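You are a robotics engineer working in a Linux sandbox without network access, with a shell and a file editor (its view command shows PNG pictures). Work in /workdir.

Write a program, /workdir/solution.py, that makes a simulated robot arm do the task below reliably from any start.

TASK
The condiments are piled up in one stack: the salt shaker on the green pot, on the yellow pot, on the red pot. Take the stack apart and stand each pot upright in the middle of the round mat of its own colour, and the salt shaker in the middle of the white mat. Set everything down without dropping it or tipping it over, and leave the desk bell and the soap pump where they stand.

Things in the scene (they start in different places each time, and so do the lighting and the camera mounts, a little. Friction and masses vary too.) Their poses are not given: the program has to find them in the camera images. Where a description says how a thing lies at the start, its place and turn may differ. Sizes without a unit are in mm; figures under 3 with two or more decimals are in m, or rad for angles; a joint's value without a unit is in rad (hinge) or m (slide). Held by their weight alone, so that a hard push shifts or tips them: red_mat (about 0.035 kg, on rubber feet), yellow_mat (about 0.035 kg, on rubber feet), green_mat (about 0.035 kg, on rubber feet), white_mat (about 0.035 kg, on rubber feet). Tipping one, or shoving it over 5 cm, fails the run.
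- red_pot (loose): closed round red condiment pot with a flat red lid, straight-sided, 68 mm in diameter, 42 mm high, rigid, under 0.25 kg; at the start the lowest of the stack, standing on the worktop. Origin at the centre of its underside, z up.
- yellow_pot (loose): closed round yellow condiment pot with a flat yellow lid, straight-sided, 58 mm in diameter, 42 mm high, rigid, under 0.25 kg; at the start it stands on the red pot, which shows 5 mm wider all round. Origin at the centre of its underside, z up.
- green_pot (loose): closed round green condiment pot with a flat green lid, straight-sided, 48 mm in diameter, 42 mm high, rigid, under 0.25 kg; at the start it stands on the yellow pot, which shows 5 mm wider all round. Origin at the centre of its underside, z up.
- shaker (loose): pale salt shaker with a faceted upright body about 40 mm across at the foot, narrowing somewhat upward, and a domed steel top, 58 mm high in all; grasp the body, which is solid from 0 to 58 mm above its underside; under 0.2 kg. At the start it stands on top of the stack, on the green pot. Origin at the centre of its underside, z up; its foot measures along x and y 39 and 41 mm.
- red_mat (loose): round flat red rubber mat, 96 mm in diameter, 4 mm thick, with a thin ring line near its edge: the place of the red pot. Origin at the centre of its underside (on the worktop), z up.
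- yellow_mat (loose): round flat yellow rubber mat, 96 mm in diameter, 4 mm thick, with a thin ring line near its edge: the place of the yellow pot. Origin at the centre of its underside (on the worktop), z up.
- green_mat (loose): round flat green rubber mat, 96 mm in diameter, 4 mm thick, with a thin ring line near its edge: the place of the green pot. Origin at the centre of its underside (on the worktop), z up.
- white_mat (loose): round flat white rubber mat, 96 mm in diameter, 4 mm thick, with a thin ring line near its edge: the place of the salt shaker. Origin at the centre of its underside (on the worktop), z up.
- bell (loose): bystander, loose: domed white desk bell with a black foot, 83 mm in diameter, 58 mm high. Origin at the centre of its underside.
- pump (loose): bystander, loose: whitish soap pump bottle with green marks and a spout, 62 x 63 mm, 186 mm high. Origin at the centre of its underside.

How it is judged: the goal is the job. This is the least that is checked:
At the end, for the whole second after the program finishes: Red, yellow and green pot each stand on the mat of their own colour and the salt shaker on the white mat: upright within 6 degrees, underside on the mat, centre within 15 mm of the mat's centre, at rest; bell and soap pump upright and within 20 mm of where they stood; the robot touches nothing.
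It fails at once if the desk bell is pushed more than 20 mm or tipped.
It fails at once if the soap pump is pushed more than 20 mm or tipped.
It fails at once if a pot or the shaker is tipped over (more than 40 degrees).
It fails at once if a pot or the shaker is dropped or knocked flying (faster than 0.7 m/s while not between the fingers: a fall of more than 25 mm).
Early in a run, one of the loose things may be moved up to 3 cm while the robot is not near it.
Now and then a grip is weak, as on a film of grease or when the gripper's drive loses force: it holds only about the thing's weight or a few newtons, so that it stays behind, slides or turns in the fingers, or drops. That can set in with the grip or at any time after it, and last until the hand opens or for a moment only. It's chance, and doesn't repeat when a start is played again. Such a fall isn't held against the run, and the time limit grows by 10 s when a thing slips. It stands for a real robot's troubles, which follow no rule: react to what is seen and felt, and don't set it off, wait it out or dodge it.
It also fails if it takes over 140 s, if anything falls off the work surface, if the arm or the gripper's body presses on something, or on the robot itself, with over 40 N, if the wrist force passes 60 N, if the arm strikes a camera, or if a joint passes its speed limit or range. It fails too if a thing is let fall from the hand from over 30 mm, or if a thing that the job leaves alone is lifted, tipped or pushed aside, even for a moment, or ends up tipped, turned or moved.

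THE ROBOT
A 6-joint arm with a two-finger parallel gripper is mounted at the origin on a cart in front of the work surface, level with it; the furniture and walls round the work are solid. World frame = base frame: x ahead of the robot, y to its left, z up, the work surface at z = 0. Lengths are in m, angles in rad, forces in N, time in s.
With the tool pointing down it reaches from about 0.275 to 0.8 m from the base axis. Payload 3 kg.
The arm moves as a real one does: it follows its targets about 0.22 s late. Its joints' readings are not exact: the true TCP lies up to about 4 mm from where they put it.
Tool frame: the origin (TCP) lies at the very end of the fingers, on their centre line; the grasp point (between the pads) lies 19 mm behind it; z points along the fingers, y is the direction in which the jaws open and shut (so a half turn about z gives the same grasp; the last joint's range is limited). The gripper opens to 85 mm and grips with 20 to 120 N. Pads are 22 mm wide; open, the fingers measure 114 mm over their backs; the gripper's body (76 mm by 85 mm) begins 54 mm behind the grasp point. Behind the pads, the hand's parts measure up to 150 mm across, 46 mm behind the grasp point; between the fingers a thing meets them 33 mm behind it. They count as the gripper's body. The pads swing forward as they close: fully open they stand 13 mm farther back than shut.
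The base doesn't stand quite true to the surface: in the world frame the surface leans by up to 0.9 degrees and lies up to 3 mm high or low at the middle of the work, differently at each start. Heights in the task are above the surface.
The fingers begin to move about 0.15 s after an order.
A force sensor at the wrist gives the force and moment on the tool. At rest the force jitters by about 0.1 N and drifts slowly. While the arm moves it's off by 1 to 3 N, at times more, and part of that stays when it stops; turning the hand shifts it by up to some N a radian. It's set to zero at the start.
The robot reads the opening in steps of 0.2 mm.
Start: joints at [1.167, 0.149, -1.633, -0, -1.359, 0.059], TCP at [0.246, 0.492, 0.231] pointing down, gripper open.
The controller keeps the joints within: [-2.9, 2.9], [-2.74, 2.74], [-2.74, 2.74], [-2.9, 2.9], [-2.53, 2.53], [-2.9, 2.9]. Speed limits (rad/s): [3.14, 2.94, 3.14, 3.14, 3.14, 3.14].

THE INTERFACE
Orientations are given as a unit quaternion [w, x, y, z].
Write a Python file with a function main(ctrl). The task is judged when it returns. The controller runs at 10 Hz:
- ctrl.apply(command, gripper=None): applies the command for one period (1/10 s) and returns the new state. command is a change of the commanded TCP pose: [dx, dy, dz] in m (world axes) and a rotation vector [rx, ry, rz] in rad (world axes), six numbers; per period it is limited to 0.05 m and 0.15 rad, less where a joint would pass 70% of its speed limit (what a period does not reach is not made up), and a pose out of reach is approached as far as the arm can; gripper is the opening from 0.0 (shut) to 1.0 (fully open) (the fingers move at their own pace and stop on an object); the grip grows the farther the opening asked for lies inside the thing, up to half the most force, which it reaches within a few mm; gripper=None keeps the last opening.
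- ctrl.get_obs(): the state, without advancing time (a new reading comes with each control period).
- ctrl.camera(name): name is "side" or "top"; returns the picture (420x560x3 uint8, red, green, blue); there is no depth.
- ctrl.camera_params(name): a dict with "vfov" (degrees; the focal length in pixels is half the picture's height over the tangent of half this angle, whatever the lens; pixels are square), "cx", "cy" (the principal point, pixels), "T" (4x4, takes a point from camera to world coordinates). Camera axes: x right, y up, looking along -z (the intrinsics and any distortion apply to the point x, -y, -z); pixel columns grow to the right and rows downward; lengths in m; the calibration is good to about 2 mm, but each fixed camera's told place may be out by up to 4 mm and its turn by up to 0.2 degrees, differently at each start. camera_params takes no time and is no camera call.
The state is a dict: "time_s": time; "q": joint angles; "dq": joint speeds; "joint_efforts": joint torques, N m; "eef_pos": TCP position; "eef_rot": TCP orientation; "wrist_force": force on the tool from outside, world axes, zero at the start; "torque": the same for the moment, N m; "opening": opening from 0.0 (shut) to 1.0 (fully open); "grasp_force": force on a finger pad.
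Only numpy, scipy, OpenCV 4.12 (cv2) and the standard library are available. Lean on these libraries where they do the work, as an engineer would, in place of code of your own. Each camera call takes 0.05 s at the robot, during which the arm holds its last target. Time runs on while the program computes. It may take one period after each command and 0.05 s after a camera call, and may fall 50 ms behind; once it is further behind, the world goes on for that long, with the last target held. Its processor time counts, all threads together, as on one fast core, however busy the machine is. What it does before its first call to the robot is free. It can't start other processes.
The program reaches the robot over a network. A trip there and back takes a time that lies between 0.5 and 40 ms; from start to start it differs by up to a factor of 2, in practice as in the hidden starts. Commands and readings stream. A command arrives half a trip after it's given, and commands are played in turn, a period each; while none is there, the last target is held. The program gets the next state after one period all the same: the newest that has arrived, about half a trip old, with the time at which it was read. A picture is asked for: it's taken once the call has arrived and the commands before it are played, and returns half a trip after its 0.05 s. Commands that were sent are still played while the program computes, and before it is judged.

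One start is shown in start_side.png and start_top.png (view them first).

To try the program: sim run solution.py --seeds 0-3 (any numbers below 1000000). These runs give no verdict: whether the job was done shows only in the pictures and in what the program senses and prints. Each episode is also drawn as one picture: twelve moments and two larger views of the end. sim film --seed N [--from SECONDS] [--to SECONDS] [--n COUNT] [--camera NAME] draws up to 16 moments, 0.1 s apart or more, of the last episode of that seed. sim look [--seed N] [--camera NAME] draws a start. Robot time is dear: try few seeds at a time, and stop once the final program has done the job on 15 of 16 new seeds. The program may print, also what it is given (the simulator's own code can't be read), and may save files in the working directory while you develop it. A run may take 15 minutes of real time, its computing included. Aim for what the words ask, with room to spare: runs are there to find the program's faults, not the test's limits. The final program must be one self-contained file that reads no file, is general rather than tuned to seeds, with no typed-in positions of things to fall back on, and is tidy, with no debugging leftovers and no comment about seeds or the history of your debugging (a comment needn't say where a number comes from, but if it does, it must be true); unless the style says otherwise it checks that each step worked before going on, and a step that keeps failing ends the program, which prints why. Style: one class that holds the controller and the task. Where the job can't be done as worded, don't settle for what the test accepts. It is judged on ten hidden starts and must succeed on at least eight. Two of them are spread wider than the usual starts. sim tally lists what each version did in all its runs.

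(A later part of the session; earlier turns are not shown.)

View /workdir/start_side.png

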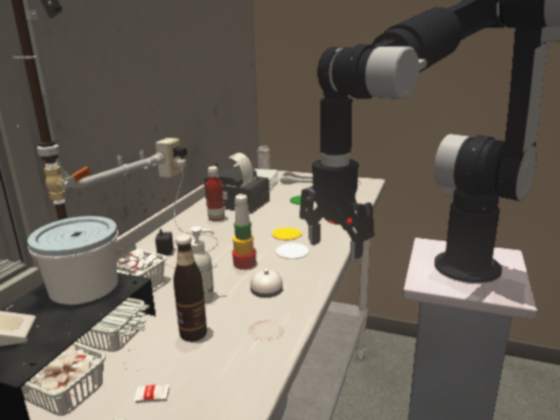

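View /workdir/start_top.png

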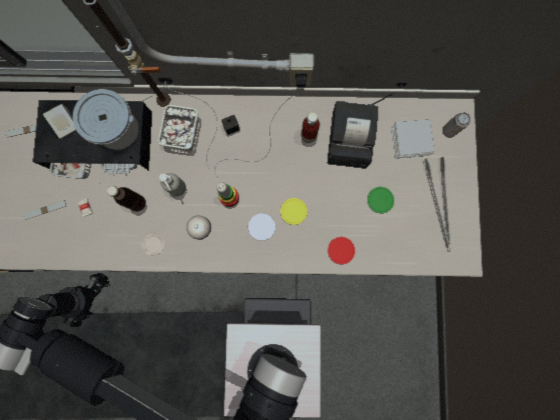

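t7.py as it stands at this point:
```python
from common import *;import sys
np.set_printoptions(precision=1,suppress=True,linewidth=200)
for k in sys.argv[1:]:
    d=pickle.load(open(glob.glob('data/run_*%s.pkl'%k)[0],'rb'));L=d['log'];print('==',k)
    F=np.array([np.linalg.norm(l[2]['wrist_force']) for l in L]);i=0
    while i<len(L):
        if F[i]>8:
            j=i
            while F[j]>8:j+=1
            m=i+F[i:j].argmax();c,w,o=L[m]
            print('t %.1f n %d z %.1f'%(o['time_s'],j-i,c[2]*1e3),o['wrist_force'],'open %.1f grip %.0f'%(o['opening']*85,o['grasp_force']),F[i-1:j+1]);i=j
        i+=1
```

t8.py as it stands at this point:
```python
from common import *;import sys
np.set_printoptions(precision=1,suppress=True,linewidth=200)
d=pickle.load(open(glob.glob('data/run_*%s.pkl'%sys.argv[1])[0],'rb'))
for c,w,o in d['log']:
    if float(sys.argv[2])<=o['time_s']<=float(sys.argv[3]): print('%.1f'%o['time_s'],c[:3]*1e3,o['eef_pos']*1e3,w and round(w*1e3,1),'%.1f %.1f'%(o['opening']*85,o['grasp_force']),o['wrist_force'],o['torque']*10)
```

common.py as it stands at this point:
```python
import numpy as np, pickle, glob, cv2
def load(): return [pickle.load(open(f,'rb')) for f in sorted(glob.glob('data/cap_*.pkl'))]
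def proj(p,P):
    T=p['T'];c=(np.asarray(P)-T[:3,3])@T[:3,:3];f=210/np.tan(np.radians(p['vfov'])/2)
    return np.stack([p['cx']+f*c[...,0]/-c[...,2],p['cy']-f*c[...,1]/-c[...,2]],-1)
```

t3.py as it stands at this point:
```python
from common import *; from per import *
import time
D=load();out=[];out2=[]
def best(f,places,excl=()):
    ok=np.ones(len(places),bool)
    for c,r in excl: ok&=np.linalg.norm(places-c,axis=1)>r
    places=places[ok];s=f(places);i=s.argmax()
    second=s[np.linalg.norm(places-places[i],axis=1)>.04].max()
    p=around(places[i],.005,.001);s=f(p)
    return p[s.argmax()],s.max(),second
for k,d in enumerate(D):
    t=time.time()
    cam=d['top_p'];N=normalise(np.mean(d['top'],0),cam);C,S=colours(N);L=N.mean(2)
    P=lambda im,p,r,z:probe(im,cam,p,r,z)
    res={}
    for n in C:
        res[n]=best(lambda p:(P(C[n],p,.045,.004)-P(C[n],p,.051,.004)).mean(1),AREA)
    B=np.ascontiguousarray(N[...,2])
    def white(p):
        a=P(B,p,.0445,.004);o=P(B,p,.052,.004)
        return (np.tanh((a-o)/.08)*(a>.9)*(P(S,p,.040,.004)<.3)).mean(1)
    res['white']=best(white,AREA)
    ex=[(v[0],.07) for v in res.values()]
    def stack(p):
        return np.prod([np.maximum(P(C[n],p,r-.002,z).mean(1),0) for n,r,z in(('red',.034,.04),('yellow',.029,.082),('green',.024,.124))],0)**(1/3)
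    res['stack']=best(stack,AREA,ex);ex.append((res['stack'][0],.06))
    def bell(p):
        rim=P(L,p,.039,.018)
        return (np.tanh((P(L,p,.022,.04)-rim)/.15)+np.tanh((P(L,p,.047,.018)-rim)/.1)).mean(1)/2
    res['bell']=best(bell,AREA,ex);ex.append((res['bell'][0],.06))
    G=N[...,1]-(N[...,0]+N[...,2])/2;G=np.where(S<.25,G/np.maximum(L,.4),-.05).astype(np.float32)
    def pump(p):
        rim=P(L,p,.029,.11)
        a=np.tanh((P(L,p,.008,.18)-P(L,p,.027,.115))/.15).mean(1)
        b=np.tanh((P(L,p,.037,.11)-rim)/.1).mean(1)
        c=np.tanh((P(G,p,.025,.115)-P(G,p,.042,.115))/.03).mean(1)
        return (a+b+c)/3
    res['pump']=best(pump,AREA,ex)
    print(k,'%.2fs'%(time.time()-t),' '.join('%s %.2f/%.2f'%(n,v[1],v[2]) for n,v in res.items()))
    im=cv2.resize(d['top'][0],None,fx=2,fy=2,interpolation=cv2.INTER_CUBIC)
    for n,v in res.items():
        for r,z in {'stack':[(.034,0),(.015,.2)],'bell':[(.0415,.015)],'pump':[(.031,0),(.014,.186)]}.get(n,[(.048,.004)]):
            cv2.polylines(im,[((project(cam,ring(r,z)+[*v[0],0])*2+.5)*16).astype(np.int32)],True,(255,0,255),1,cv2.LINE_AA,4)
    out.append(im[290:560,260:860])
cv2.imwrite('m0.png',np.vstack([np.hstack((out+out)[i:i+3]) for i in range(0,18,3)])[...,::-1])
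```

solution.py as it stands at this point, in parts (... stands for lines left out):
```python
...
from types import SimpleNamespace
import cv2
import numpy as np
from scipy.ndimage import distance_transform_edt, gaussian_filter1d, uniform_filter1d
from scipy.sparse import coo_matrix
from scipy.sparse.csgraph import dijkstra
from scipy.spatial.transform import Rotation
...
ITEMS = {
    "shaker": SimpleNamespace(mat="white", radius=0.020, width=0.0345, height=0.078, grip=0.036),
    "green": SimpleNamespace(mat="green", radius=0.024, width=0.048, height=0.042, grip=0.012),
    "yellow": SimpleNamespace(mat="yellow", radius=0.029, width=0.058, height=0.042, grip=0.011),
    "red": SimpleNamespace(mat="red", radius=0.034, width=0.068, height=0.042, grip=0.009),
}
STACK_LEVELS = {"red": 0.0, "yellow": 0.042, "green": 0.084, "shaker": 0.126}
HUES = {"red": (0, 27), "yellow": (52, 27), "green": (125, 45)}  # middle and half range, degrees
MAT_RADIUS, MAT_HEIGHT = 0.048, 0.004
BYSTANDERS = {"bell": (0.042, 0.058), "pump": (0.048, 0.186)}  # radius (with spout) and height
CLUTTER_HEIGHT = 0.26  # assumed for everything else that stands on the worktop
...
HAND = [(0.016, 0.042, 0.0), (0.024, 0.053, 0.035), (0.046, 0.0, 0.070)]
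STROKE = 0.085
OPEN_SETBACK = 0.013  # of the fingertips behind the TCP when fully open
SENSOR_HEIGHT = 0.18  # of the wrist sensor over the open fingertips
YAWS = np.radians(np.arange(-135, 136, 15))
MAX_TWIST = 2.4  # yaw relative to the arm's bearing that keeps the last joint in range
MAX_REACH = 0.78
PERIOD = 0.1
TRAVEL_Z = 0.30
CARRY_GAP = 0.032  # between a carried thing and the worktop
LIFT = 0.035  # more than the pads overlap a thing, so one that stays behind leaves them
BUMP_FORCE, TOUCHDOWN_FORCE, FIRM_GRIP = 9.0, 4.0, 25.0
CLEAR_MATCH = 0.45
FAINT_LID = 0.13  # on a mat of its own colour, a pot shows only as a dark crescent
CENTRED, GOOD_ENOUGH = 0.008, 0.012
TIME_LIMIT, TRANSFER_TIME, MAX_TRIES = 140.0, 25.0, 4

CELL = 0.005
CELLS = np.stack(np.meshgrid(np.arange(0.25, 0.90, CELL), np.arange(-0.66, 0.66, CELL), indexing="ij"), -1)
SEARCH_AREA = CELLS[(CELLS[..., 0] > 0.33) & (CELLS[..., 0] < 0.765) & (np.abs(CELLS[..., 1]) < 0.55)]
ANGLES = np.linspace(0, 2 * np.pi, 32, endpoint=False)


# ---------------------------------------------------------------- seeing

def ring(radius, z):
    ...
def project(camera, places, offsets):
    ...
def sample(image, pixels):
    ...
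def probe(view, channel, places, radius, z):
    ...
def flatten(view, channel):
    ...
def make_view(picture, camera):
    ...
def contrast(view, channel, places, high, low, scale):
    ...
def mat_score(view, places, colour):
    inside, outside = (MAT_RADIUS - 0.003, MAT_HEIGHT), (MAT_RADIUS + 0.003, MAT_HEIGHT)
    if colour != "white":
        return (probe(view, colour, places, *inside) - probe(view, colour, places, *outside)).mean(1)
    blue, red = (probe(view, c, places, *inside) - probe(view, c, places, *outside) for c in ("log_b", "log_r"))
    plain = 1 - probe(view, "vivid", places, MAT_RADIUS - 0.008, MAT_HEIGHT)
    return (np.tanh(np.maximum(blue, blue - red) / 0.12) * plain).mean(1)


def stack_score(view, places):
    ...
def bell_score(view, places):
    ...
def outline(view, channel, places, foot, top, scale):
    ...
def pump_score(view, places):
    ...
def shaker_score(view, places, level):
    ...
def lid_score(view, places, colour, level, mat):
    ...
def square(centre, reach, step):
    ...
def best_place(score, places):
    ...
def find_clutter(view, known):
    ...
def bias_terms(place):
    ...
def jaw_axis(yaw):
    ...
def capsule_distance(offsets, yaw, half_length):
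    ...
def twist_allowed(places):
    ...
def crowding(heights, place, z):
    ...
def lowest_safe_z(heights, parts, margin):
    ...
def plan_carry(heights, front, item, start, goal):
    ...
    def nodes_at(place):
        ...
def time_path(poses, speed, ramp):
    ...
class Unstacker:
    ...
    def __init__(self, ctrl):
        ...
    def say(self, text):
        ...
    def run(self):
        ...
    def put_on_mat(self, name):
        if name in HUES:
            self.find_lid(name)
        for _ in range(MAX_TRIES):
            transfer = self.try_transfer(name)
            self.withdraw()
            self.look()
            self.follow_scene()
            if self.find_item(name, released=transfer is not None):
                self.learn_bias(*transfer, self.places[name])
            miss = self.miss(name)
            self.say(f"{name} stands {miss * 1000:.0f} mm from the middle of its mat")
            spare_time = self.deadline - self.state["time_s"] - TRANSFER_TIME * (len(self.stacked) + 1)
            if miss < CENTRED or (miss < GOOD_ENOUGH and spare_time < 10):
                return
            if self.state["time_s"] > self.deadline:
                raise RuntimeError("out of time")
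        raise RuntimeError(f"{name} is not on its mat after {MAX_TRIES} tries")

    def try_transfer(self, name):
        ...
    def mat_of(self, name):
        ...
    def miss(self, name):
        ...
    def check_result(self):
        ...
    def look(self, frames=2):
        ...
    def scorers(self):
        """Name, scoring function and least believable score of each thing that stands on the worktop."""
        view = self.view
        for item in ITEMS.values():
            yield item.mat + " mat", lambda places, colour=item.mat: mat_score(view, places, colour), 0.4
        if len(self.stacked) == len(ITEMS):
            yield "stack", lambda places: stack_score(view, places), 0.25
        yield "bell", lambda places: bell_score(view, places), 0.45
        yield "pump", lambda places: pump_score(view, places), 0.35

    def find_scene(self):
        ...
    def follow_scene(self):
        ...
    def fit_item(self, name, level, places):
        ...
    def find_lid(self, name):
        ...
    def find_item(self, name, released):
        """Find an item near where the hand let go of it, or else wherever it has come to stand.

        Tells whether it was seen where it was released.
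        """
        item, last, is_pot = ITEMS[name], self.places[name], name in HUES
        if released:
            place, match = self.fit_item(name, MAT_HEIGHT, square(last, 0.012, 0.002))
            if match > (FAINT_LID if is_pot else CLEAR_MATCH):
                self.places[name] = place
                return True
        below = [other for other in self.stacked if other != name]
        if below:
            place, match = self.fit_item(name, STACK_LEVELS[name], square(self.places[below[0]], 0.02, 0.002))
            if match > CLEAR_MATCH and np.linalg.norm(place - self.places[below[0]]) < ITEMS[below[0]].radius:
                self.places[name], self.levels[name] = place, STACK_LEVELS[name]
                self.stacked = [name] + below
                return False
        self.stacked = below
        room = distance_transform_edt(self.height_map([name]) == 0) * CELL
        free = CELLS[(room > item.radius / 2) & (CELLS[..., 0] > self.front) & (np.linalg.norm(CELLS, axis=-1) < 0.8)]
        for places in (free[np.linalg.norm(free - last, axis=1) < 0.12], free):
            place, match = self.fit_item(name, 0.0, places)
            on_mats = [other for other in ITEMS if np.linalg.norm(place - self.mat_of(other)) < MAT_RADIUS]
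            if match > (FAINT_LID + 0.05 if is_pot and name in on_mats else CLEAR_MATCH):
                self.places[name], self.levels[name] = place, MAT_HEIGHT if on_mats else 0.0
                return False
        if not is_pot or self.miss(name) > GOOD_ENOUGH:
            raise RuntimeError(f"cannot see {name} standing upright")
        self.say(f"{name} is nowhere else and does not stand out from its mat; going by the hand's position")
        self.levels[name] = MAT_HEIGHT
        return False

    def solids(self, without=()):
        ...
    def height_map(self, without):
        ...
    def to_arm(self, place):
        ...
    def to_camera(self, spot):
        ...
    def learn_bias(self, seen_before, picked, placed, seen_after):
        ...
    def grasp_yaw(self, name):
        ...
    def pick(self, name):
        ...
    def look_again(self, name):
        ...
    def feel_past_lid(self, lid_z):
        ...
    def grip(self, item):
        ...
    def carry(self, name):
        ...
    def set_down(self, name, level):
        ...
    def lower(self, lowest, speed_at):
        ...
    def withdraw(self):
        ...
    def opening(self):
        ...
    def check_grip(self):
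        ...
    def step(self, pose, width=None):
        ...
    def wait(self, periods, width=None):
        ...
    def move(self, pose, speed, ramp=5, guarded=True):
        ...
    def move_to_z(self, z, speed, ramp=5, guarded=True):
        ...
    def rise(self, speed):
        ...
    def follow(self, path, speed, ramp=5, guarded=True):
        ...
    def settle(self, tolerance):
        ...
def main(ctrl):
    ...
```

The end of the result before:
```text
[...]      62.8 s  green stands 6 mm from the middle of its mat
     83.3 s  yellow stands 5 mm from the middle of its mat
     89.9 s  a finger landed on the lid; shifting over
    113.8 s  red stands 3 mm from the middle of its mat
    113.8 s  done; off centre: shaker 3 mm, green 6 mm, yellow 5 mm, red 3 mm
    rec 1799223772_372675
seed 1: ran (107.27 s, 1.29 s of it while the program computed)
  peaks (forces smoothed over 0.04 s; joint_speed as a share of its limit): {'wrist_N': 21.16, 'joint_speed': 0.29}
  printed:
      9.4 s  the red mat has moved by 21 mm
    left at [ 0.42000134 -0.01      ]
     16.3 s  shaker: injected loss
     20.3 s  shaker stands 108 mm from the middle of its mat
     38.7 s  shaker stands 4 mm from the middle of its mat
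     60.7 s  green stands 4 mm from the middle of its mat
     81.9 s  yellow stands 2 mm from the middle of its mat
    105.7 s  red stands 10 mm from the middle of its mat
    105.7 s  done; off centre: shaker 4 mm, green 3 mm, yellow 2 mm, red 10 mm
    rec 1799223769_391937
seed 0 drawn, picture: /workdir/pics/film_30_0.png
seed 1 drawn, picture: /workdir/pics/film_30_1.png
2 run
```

```bash
cd /workdir; python3 t7.py 372675 391937; python3 t8.py 372675 88.8 97 | awk 'NR<16 || NR%3==0'
```

View /workdir/pics/film_30_1.png

```text
== 372675
t 17.6 n 2 z 38.5 [-2.3 -0.6 13.3] open 31.4 grip 61 [ 7.7 11.9 13.5  2.5]
t 37.8 n 3 z 11.0 [-1.9 -1.9  8.8] open 46.4 grip 63 [1.8 8.2 8.3 9.3 2. ]
t 58.0 n 3 z 16.5 [-2.2 -1.4 17.9] open 46.4 grip 63 [ 1.6 12.1 17.2 18.1  2.9]
t 69.2 n 2 z 62.0 [-0.8 -1.1  8.8] open 57.3 grip 16 [7.5 8.8 8.9 7.6]
t 79.1 n 2 z 16.5 [-1.3 -3.8 11.5] open 56.3 grip 65 [ 6.2 11.5 12.2  2.1]
t 90.2 n 7 z 38.0 [-0.6 -1.1 13.2] open 85.0 grip 7 [ 0.8  8.8 12.5 13.1 13.2 13.2 13.  12.1  4.4]
t 96.3 n 3 z 15.0 [-0.9 -1.1  9.3] open 67.2 grip 16 [7.9 9.4 9.3 8.1 2. ]
== 391937
t 16.4 n 3 z 37.5 [-4.7  1.8 20.8] open 30.2 grip 62 [ 1.6 12.4 19.  21.4  3.2]
t 34.6 n 3 z 40.0 [-3.   2.5 16.2] open 30.5 grip 61 [ 1.1  9.6 15.9 16.7  2.5]
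t 46.0 n 4 z 105.0 [-2.2  0.7 10.7] open 47.3 grip 16 [ 4.2 10.1 10.9 10.9  8.7  1.8]
t 55.5 n 3 z 18.0 [-2.9  2.3 14.8] open 46.2 grip 63 [ 1.5  8.9 13.2 15.2  2.8]
t 67.3 n 3 z 62.0 [-2.2  0.4 10.1] open 57.3 grip 15 [ 3.4  9.5 10.2 10.4  6.7]
t 77.6 n 2 z 15.0 [-4.2  2.6 12. ] open 56.1 grip 65 [ 6.8 12.7 13.   2.2]
t 91.6 n 3 z 18.0 [-1.7  0.5 12.6] open 67.2 grip 14 [ 3.7 11.3 12.6 12.7  0.5]
t 101.2 n 2 z 12.0 [-2.1  2.2  8.3] open 66.0 grip 68 [5.2 8.2 8.8 1.9]
88.8 [632.1 267.5  38.4] [632.4 267.6  40.5] None 85.0 0.0 [ 0.3 -0.8  0.1] [-0.3 -0.1 -0. ]
88.9 [632.1 267.5  37.6] [632.4 267.6  39.9] None 85.0 0.0 [ 0.  -0.8  0.1] [-0.1 -0.   0. ]
89.0 [632.1 267.5  36.8] [632.4 267.6  39.2] None 85.0 0.0 [ 0.2 -0.7  0.4] [-0.3 -0.1  0. ]
89.1 [632.1 267.5  36. ] [632.4 267.5  38.4] None 85.0 0.0 [ 0.2 -1.   0. ] [-0.3 -0.3  0. ]
89.2 [632.1 267.5  35.2] [632.3 267.5  37.6] None 85.0 0.0 [ 0.4 -0.9  0.2] [-0.2 -0.2 -0.1]
89.3 [632.1 267.5  34.4] [632.3 267.5  36.8] None 85.0 0.0 [ 0.8 -0.8  0.3] [-0.3 -0.2 -0.1]
89.4 [632.1 267.5  33.6] [632.3 267.5  36. ] None 85.0 0.0 [ 0.6 -0.5  0.1] [-0.3 -0.  -0.2]
89.5 [632.1 267.5  32.8] [632.3 267.5  35.2] None 85.0 0.0 [ 0.2 -0.6  0.3] [-0.2 -0.2  0.1]
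89.6 [632.1 267.5  32. ] [632.4 267.5  34.4] None 85.0 0.0 [ 0.8 -0.7  0.2] [-0.2 -0.1 -0.1]
89.7 [632.1 267.5  31.2] [632.4 267.5  33.6] None 85.0 0.0 [ 0.6 -0.4 -0.3] [-0.3 -0.1 -0.1]
89.8 [632.1 267.5  30.4] [632.4 267.5  33.2] None 85.0 4.4 [-0.4 -0.7  8.8] [-3.7  3.6 -0.3]
89.9 [632.1 267.5  32. ] [632.3 267.5  33.1] None 85.0 6.2 [-0.5 -0.9 12.4] [-5.5  4.4 -0.3]
90.0 [632.1 267.5  33. ] [632.3 267.5  33.1] None 85.0 6.5 [-0.5 -1.1 13. ] [-5.8  4.6 -0.3]
90.1 [632.1 267.5  35. ] [632.4 267.5  33.1] None 85.0 6.5 [-0.5 -1.  13.1] [-5.8  4.6 -0.3]
90.2 [632.1 267.5  38. ] [632.3 267.5  33.1] None 85.0 6.5 [-0.6 -1.1 13.2] [-5.7  4.5 -0.5]
90.5 [632.1 267.5  44. ] [631.5 267.1  33.1] None 85.0 2.2 [ 1.5 -0.9  4. ] [-1.6 -1.7  0.3]
90.8 [632.1 267.5  44. ] [630.2 266.5  39.7] None 85.0 0.0 [ 0.3 -0.6 -0.2] [-0.2 -0.1 -0.1]
91.1 [629.2 262.4  44. ] [631.2 266.3  43.8] None 85.0 0.0 [ 0.4 -0.3 -0.2] [-0.2 -0.1 -0.1]
91.4 [628.6 261.4  42. ] [630.1 262.4  46.5] None 85.0 0.0 [ 1.  -0.7 -0.1] [-0.4 -0.2 -0.2]
91.7 [628.6 261.4  40. ] [629.4 261.8  43.6] None 85.0 0.0 [ 0.3 -0.8  0.2] [-0.2 -0.2 -0.1]
92.0 [628.6 261.4  40. ] [629.4 262.2  43. ] None 85.0 0.0 [ 0.4 -0.9 -0.2] [-0.4 -0.  -0. ]
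92.3 [628.6 261.4  37.6] [629.3 262.1  41.7] None 85.0 0.0 [ 0.4 -0.9  0.2] [-0.3 -0.1 -0. ]
92.6 [628.6 261.4  35.2] [628.7 261.8  37.7] None 85.0 0.0 [ 0.4 -0.8  0.3] [-0.3 -0.1 -0.1]
92.9 [628.6 261.4  32.8] [628.6 261.8  35.2] None 85.0 0.0 [ 0.4 -1.   0.1] [-0.4 -0.2 -0. ]
93.2 [628.6 261.4  30.4] [628.7 261.8  32.8] None 85.0 0.0 [ 0.6 -0.8 -0.3] [-0.2 -0.1  0. ]
93.5 [628.6 261.4  28. ] [628.6 261.8  30.3] None 85.0 0.0 [ 0.5 -0.8  0.1] [-0.2 -0.3 -0.1]
93.8 [628.6 261.4  25.6] [628.6 261.8  27.9] None 85.0 0.0 [ 0.5 -0.8  0.1] [-0.3 -0.2  0. ]
94.1 [628.6 261.4  23.2] [628.7 261.8  25.6] None 85.0 0.0 [ 0.4 -0.9  0.6] [-0.3 -0.1 -0.2]
94.4 [628.6 261.4  20.8] [628.6 261.8  23.1] None 85.0 0.0 [ 0.7 -0.8  0.2] [-0.3 -0.2 -0.1]
94.7 [628.6 261.4  18.1] [628.6 261.8  20.7] None 85.0 0.0 [ 0.6 -0.6 -0.2] [-0.2 -0.1 -0. ]
95.0 [628.6 261.4  10.1] [628.7 261.9  16.5] None 85.0 0.0 [ 0.5 -0.9  0.3] [-0.3 -0.1  0.1]
95.3 [628.6 261.4   9. ] [628.7 261.4  10.3] None 85.0 0.0 [ 0.6 -0.8  0. ] [-0.3 -0.  -0.2]
95.6 [628.6 261.4   9. ] [628.9 261.5   9.7] 77.0 82.9 0.0 [ 0.3 -0.7 -0. ] [-0.2 -0.2 -0. ]
95.9 [628.6 261.4   9. ] [628.9 261.5   9.7] 68.0 69.7 0.1 [ 0.5 -1.1  0.5] [-0.8 -0.1 -0. ]
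96.2 [628.6 261.4  12. ] [629.  261.5   9.8] None 67.2 15.3 [-0.4 -1.2  7.8] [-0.2  1.6 -0. ]
96.5 [628.6 261.4  21. ] [629.  261.5   9.8] None 67.2 16.0 [1.6 0.  7.9] [ 2.2 -3.1 -0. ]
96.8 [628.6 261.4  24. ] [626.6 260.4  17.6] 56.0 66.3 67.1 [ 0.4 -0.8 -1.5] [-0.3 -0.1 -0.1]
```

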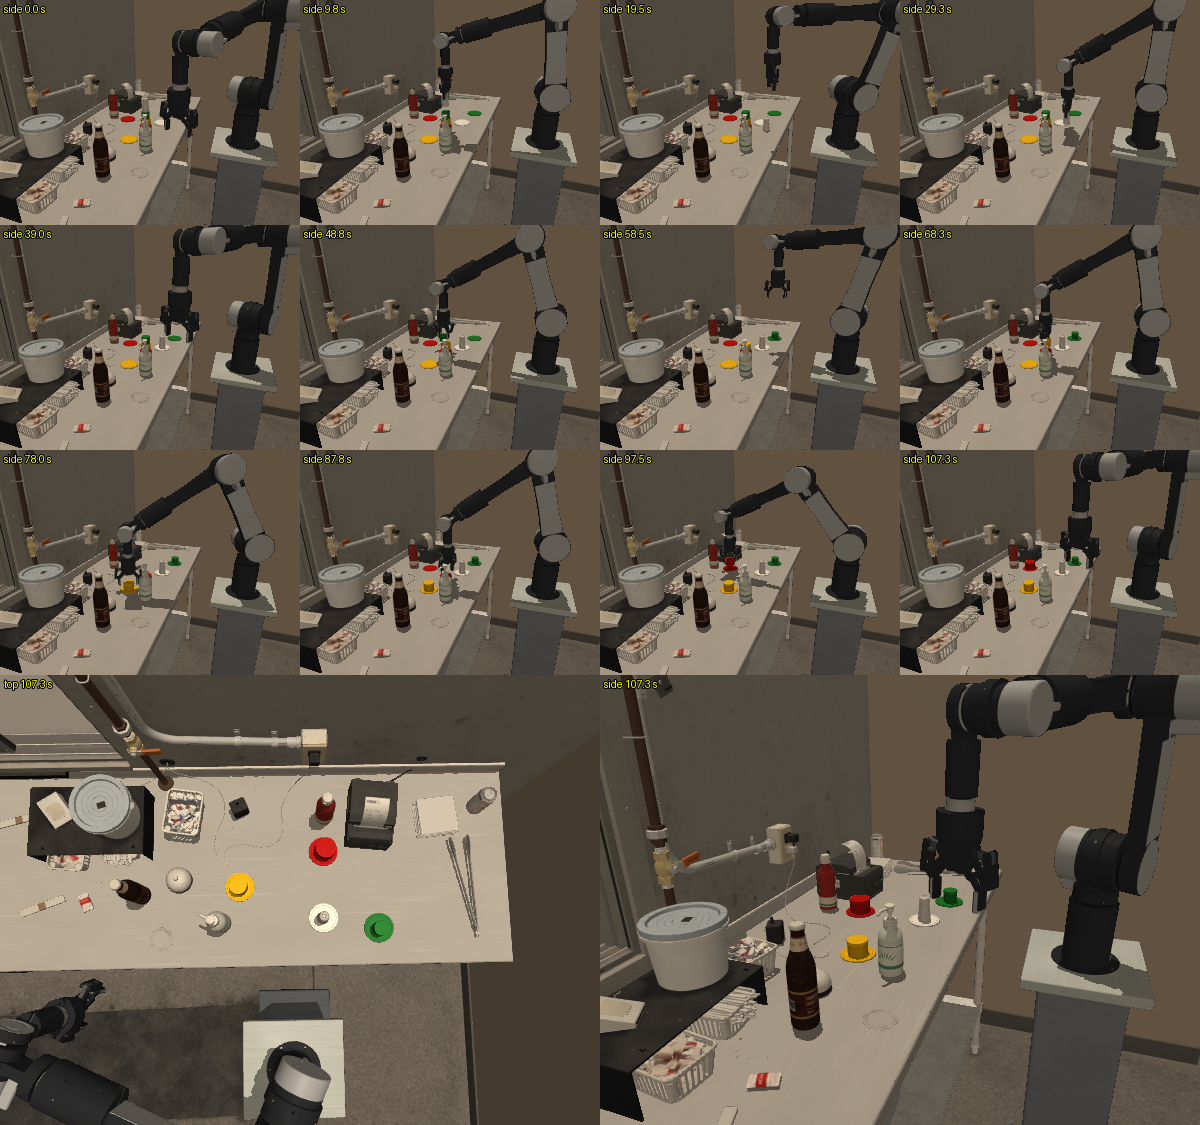

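```bash
cd /workdir; for s in 100 101 102 103 104 105; do :; done; python3 - <<'E'
exec(open('ed.py').read())
rep('''SEARCH_AREA = CELLS[(CELLS[..., 0] > 0.33) & (CELLS[..., 0] < 0.765) & (np.abs(CELLS[..., 1]) < 0.55)]''',
'''SEARCH_AREA = CELLS[(CELLS[..., 0] > 0.33) & (np.linalg.norm(CELLS, axis=-1) < 0.81)]''')
rep('''    plain = 1 - probe(view, "vivid", places, MAT_RADIUS - 0.008, MAT_HEIGHT)
    return (np.tanh(np.maximum(blue, blue - red) / 0.12) * plain).mean(1)
''','''    plain = 1 - np.maximum(probe(view, "vivid", places, *inside), probe(view, "vivid", places, *outside))
    pale = probe(view, "light", places, *inside) > 0.5
    return (np.tanh(np.maximum(blue, blue - red) / 0.07) * plain * pale).mean(1)
''')
rep("spare_time < 10","spare_time < 5")
rep('''        free = CELLS[(room > item.radius / 2) & (CELLS[..., 0] > self.front) & (np.linalg.norm(CELLS, axis=-1) < 0.8)]''','''        free = CELLS[(room > item.radius / 2) & IN_REACH]''')
rep('''SEARCH_AREA = CELLS[(CELLS[..., 0] > 0.33) & (np.linalg.norm(CELLS, axis=-1) < 0.81)]''','''IN_REACH = (CELLS[..., 0] > 0.33) & (np.linalg.norm(CELLS, axis=-1) < 0.81)
SEARCH_AREA = CELLS[IN_REACH]''')
save()
E
cat > t13.py <<'E'
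from common import *;import solution as S
exec(open('off.py').read().split('out=[]')[0])
for k,d in enumerate(load()):
    u=S.Unstacker(C(d));u.find_scene();free=S.SEARCH_AREA;r=[]
    for n,sc,l in u.scorers():
        far=free[np.linalg.norm(free-u.places[n],axis=1)>.03];x=sc(far)
        r.append('%s %.2f/%.2f'%(n[:5],u.match[n],x.max())+(str(np.round(far[x.argmax()]*100)) if n[0]=='w' else ''));free=free[np.linalg.norm(free-u.places[n],axis=1)>.065]
    print(k,*r,np.median(d['top'][0][200:260,150:400],(0,1)))
E
python3 t13.py
```

```text
0 white 1.00/0.46[64. 49.] green 0.92/0.12 yello 0.94/0.18 red m 0.97/0.22 stack 0.52/0.10 bell 0.93/0.68 pump 0.65/0.25 [152. 149. 138.]
1 white 1.00/0.42[65. 49.] green 0.95/0.15 yello 0.85/0.21 red m 0.97/0.23 stack 0.53/0.15 bell 0.94/0.58 pump 0.68/0.25 [150. 150. 144.]
2 white 1.00/0.45[64. 49.] green 0.91/0.12 yello 0.92/0.18 red m 0.95/0.21 stack 0.62/0.08 bell 0.97/0.44 pump 0.73/0.25 [152. 151. 148.]
3 white 0.96/0.41[65. 49.] green 0.92/0.15 yello 0.96/0.19 red m 0.95/0.22 stack 0.53/0.15 bell 0.99/0.45 pump 0.66/0.27 [175. 170. 160.]
4 white 0.94/0.44[64. 49.] green 0.94/0.14 yello 0.95/0.18 red m 0.96/0.20 stack 0.56/0.12 bell 0.97/0.45 pump 0.71/0.24 [174. 173. 166.]
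5 white 1.00/0.50[37. -8.] green 0.92/0.14 yello 0.92/0.19 red m 0.88/0.22 stack 0.53/0.12 bell 0.87/0.40 pump 0.68/0.26 [161. 159. 151.]
6 white 0.93/0.44[64. 48.] green 0.86/0.10 yello 0.95/0.18 red m 0.94/0.21 stack 0.52/0.09 bell 0.96/0.44 pump 0.63/0.28 [149. 148. 146.]
7 white 0.79/0.43[64. 49.] green 0.94/0.15 yello 0.97/0.20 red m 0.95/0.23 stack 0.54/0.15 bell 0.99/0.39 pump 0.65/0.22 [179. 172. 158.]
8 white 0.99/0.39[65. 49.] green 0.92/0.13 yello 0.95/0.18 red m 0.95/0.21 stack 0.59/0.10 bell 0.96/0.42 pump 0.66/0.29 [165. 164. 157.]
9 white 0.99/0.41[65. 49.] green 0.94/0.13 yello 0.89/0.19 red m 0.97/0.21 stack 0.46/0.12 bell 0.99/0.39 pump 0.70/0.24 [143. 142. 138.]
10 white 1.00/0.43[ 37. -15.] green 0.87/0.12 yello 0.94/0.18 red m 0.93/0.22 stack 0.49/0.14 bell 0.96/0.35 pump 0.58/0.27 [162. 159. 151.]
11 white 1.00/0.51[37. 19.] green 0.88/0.13 yello 0.90/0.20 red m 0.92/0.23 stack 0.53/0.14 bell 0.70/0.36 pump 0.57/0.33 [149. 148. 143.]
12 white 0.99/0.46[65. 48.] green 0.90/0.16 yello 0.95/0.21 red m 0.97/0.20 stack 0.53/0.16 bell 0.97/0.37 pump 0.72/0.22 [165. 165. 160.]
13 white 1.00/0.47[65. 49.] green 0.91/0.13 yello 0.90/0.18 red m 0.95/0.21 stack 0.55/0.10 bell 0.95/0.39 pump 0.66/0.31 [151. 151. 146.]
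14 white 1.00/0.41[60. 33.] green 0.92/0.12 yello 0.94/0.18 red m 0.93/0.23 stack 0.51/0.10 bell 0.92/0.51 pump 0.61/0.29 [160. 156. 150.]
15 white 0.84/0.45[64. 49.] green 0.86/0.13 yello 0.95/0.19 red m 0.94/0.19 stack 0.55/0.10 bell 0.98/0.40 pump 0.67/0.21 [180. 179. 171.]
```

```bash
cd /workdir; python3 - <<'E'
exec(open('ed.py').read())
rep('''    pale = probe(view, "light", places, *inside) > 0.5
    return (np.tanh(np.maximum(blue, blue - red) / 0.07) * plain * pale).mean(1)
''','''    rim, field = (probe(view, "light", places, radius, MAT_HEIGHT) for radius in (inside[0], 0.035))
    even = (rim > 0.5) * np.clip(2 - np.abs(rim - field) / 0.12, 0, 1)
    return (np.tanh(np.maximum(blue, blue - red) / 0.07) * plain * even).mean(1)
''')
rep("mat_score(view, places, colour), 0.4","mat_score(view, places, colour), 0.35")
save()
E
mkdir -p looks; for s in $(seq 100 159); do f=$(sim look --seed $s --camera top | sed 's/picture: //'); mv $f looks/$s.png; done
cat > t14.py <<'E'
from common import *;import solution as S
exec(open('off.py').read().split('out=[]')[0])
D=load();rows=[];T=[]
for f in sorted(glob.glob('looks/*.png')):
    im=cv2.imread(f)[...,::-1].copy();d=dict(D[4]);d['top']=[im,im]
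    u=S.Unstacker(C(d))
    try:u.find_scene()
    except Exception as e: print(f,'FAIL',e,u.match);continue
    free=S.SEARCH_AREA;r=[]
    for n,sc,l in u.scorers():
        far=free[np.linalg.norm(free-u.places[n],axis=1)>.03];r+=[u.match[n],sc(far).max()];free=free[np.linalg.norm(free-u.places[n],axis=1)>.065]
    rows.append(r);m=np.array(r[::2])-r[1::2]
    if m.min()<.33: print(f,np.round(np.array(r)*100).astype(int),np.median(im[200:260,150:400],(0,1)))
R=np.array(rows);np.set_printoptions(precision=2);print(list(u.match));print('min true',R[:,::2].min(0));print('max false',R[:,1::2].max(0),len(R))
E
python3 t14.py
```

```text
looks/102.png [89 38 90  9 96 20 95 23 43 12 92 27 51 32] [152. 151. 148.]
looks/106.png [89 50 89 14 90 19 96 22 53 13 80 38 64 36] [147. 148. 143.]
looks/107.png [98 37 79 13 94 18 96 22 49 11 97 38 69 37] [148. 147. 143.]
looks/110.png [95 42 84 13 94 18 96 21 54 11 66 38 49 41] [136. 135. 127.]
looks/111.png [100  39  95  15  94  17  94  22  53  13  67  52  40  28] [145. 141. 131.]
looks/116.png [98 39 90 13 94 19 96 19 51 12 97 28 66 34] [171. 169. 161.]
looks/121.png [81 41 67 12 95 17 89 20 41 12 96 36 66 22] [139. 140. 137.]
looks/122.png [99 35 86 10 93 20 96 21 49 12 95 33 59 26] [141. 140. 134.]
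looks/123.png [91 42 91 15 94 18 95 20 52 15 59 44 50 26] [156. 153. 146.]
looks/130.png [64 35 80 11 97 18 95 21 53 11 99 38 76 25] [163. 165. 162.]
looks/138.png [97 44 75  8 94 18 94 18 55  7 96 46 67 35] [152. 151. 146.]
looks/139.png [95 41 84 13 95 17 95 22 53 11 97 38 59 31] [153. 152. 148.]
looks/140.png [100  41  94  11  89  17  95  21  51  11  60  39  52  33] [131. 133. 130.]
looks/141.png [92 44 93 11 90 19 96 20 50 11 56 36 53 27] [141. 137. 126.]
looks/144.png [97 45 78 13 93 18 95 22 49 13 96 32 61 39] [165. 162. 154.]
looks/146.png [94 36 76 12 94 16 92 20 44  9 77 33 53 38] [141. 139. 135.]
looks/147.png [99 37 93 13 95 17 95 21 51 10 99 55 66 33] [150. 146. 139.]
looks/148.png [87 29 77 15 94 19 92 20 48 12 95 34 59 34] [161. 159. 155.]
looks/151.png [100  37  70  12  93  20  94  21  49  13  56  42  41  35] [154. 154. 151.]
looks/154.png [99 40 92 15 96 21 96 22 52 15 72 48 56 23] [152. 151. 146.]
looks/156.png [79 44 87 17 94 18 94 24 52 14 74 58 57 28] [147. 144. 136.]
looks/157.png [96 36 90 17 95 20 96 23 53 15 92 35 66 40] [145. 150. 149.]
['white mat', 'green mat', 'yellow mat', 'red mat', 'stack', 'bell', 'pump']
min true [0.64 0.67 0.89 0.89 0.41 0.56 0.4 ]
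max false [0.5  0.17 0.22 0.24 0.16 0.59 0.41] 60
```

```bash
cd /workdir; cat > t15.py <<'E'
from common import *;import solution as S
exec(open('off.py').read().split('out=[]')[0])
D=load();T=[]
for k in(110,111,123,140,141,151,156,106,130,121,146,102):
    im=cv2.imread('looks/%d.png'%k)[...,::-1].copy();d=dict(D[4]);d['top']=[im,im]
    u=S.Unstacker(C(d));u.find_scene();cam=u.camera
    im=cv2.resize(im,None,fx=2,fy=2,interpolation=cv2.INTER_CUBIC)
    for q in proj(cam,np.c_[S.CELLS[u.clutter],np.zeros(u.clutter.sum())]): cv2.circle(im,tuple((q*2+.5).astype(int).tolist()),0,(255,0,255))
    for n in u.match:
        for r,z in {'stack':[(.034,0),(.015,.2)],'bell':[(.0415,.015)],'pump':[(.031,0),(.014,.186)]}.get(n,[(.048,.004)]):
            cv2.polylines(im,[((proj(cam,S.ring(r,z)+[*u.places[n],0])*2+.5)*16).astype(np.int32)],True,(0,255,255),1,cv2.LINE_AA,4)
    T.append(im[270:570,240:860])
cv2.imwrite('m0.png',np.vstack([np.hstack(T[i:i+3]) for i in range(0,12,3)])[...,::-1])
E
python3 t15.py
```

View /workdir/m0.png

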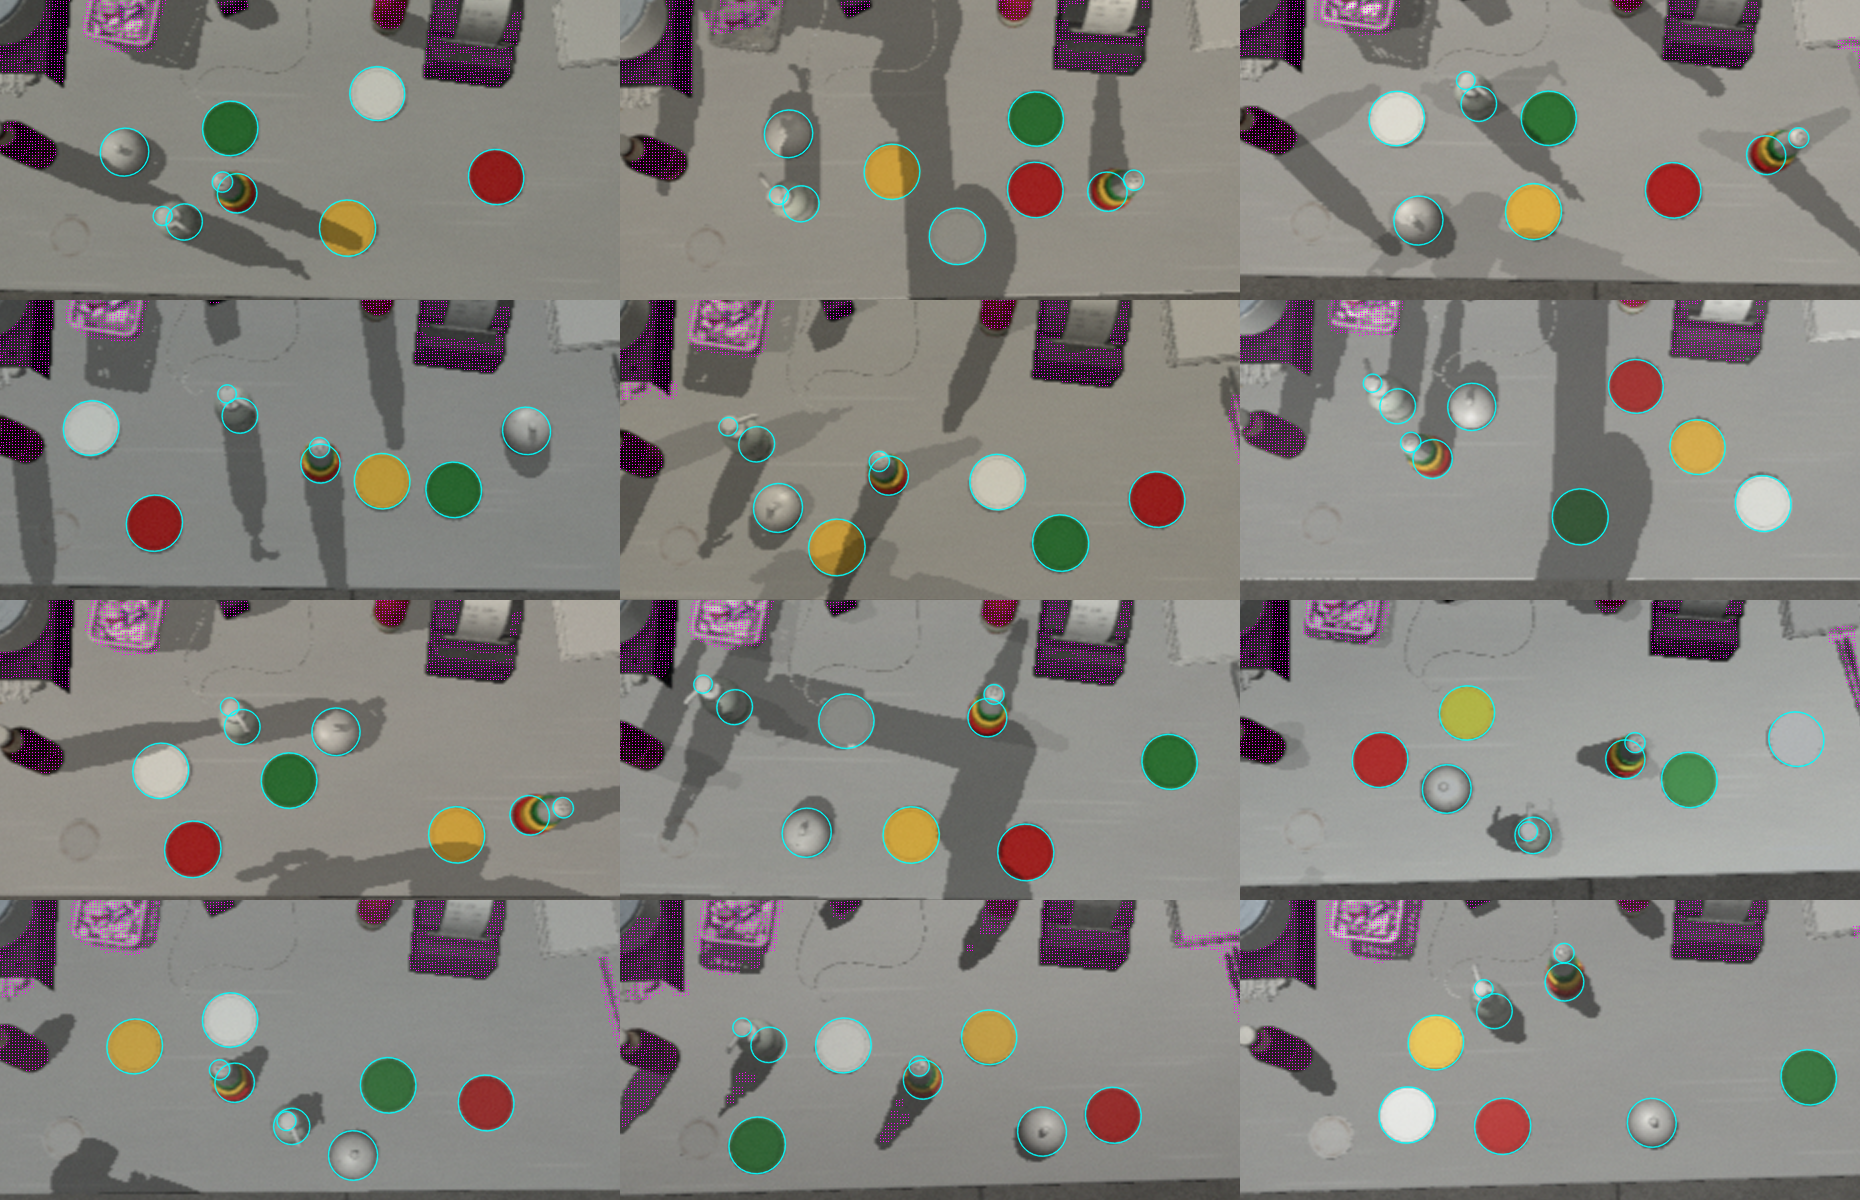

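```bash
cd /workdir; cat > t16.py <<'E'
from common import *;import solution as S
exec(open('off.py').read().split('out=[]')[0])
np.set_printoptions(precision=2)
D=load();sh=[]
for f in sorted(glob.glob('looks/*.png')):
    im=cv2.imread(f)[...,::-1].copy();d=dict(D[4]);d['top']=[im,im]
    u=S.Unstacker(C(d));u.find_scene();v=u.view;p=S.SEARCH_AREA;ok=np.ones(len(p),bool)
    for n in u.match:
        if n!='bell': ok&=np.linalg.norm(p-u.places[n],axis=1)>.065
    sc=S.pump_score(v,p[ok]);q=p[ok][sc.argmax()];P=np.array([u.places['pump'],q])
    ok=np.ones(len(p),bool)
    for n in u.match:
        if n!='pump': ok&=np.linalg.norm(p-u.places[n],axis=1)>.065
    b=S.bell_score(v,p[ok]);bq=p[ok][b.argmax()]
    c,m=u.fit_item('shaker',.126,S.square(u.places['stack'],.02,.002));sh.append((f[6:9],round(float(m),2),round(np.linalg.norm(c-u.places['stack'])*1e3)))
    if u.match['pump']-sc.max()<.3 or u.match['bell']-b.max()<.3:
        print(f[6:9],'pump %.2f/%.2f'%(u.match['pump'],sc.max()),q,'isbell',np.linalg.norm(q-u.places['bell'])<.05,S.contrast(v,"light",P,(0.008,0.18),(0.022,0.17),0.2),S.outline(v,"light",P,(0.030,0.005),(0.030,0.105),0.15)[0],S.contrast(v,"tint",P,(0.024,0.08),(0.048,0.06),0.03),'bell %.2f/%.2f'%(u.match['bell'],b.max()),bq,np.linalg.norm(bq-u.places['pump'])<.05)
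print(sorted(sh,key=lambda x:x[1])[:14]);print(sorted(sh,key=lambda x:-x[2])[:8])
E
python3 t16.py
```

```text
102 pump 0.51/0.28 [0.75 0.28] isbell False [0.93 0.5 ] [0.26 0.31] [ 0.58 -0.02] bell 0.92/0.27 [ 0.38 -0.14] False
110 pump 0.49/0.30 [0.75 0.29] isbell False [0.91 0.66] [0.18 0.28] [ 0.68 -0.04] bell 0.66/0.38 [0.36 0.06] False
111 pump 0.40/0.25 [0.52 0.55] isbell False [0.77 0.91] [0.1  0.05] [ 0.6 -0. ] bell 0.67/0.52 [0.5  0.25] True
123 pump 0.50/0.38 [0.44 0.21] isbell True [0.9  0.09] [0.24 0.69] [0.6  0.08] bell 0.59/0.44 [0.68 0.15] True
139 pump 0.59/0.30 [0.42 0.39] isbell False [0.85 0.39] [0.46 0.4 ] [0.59 0.01] bell 0.97/0.38 [0.64 0.4 ] True
140 pump 0.52/0.27 [ 0.55 -0.37] isbell False [0.85 0.32] [0.32 0.34] [0.59 0.06] bell 0.60/0.39 [ 0.77 -0.22] False
141 pump 0.53/0.27 [0.71 0.39] isbell False [0.79 0.69] [0.33 0.18] [0.65 0.02] bell 0.56/0.36 [ 0.74 -0.21] False
146 pump 0.53/0.31 [ 0.42 -0.15] isbell True [0.74 0.27] [0.43 0.5 ] [ 0.49 -0.02] bell 0.77/0.33 [ 0.77 -0.23] False
151 pump 0.41/0.35 [ 0.77 -0.24] isbell False [0.79 0.6 ] [0.13 0.47] [ 0.57 -0.03] bell 0.56/0.42 [0.67 0.28] True
154 pump 0.56/0.23 [ 0.51 -0.15] isbell True [ 0.95 -0.31] [0.35 0.65] [ 0.59 -0.05] bell 0.72/0.48 [ 0.68 -0.01] True
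156 pump 0.57/0.24 [0.36 0.1 ] isbell False [0.77 0.73] [0.44 0.06] [0.61 0.1 ] bell 0.74/0.58 [0.64 0.14] True
[('120', 0.45, 2), ('156', 0.55, 1), ('102', 0.56, 4), ('106', 0.57, 4), ('123', 0.59, 3), ('110', 0.61, 2), ('112', 0.61, 5), ('157', 0.61, 1), ('117', 0.62, 3), ('152', 0.62, 2), ('154', 0.62, 2), ('111', 0.63, 1), ('135', 0.63, 2), ('140', 0.64, 1)]
[('107', 0.73, 6), ('112', 0.61, 5), ('142', 0.77, 5), ('102', 0.56, 4), ('104', 0.65, 4), ('106', 0.57, 4), ('125', 0.94, 4), ('126', 0.66, 4)]
```

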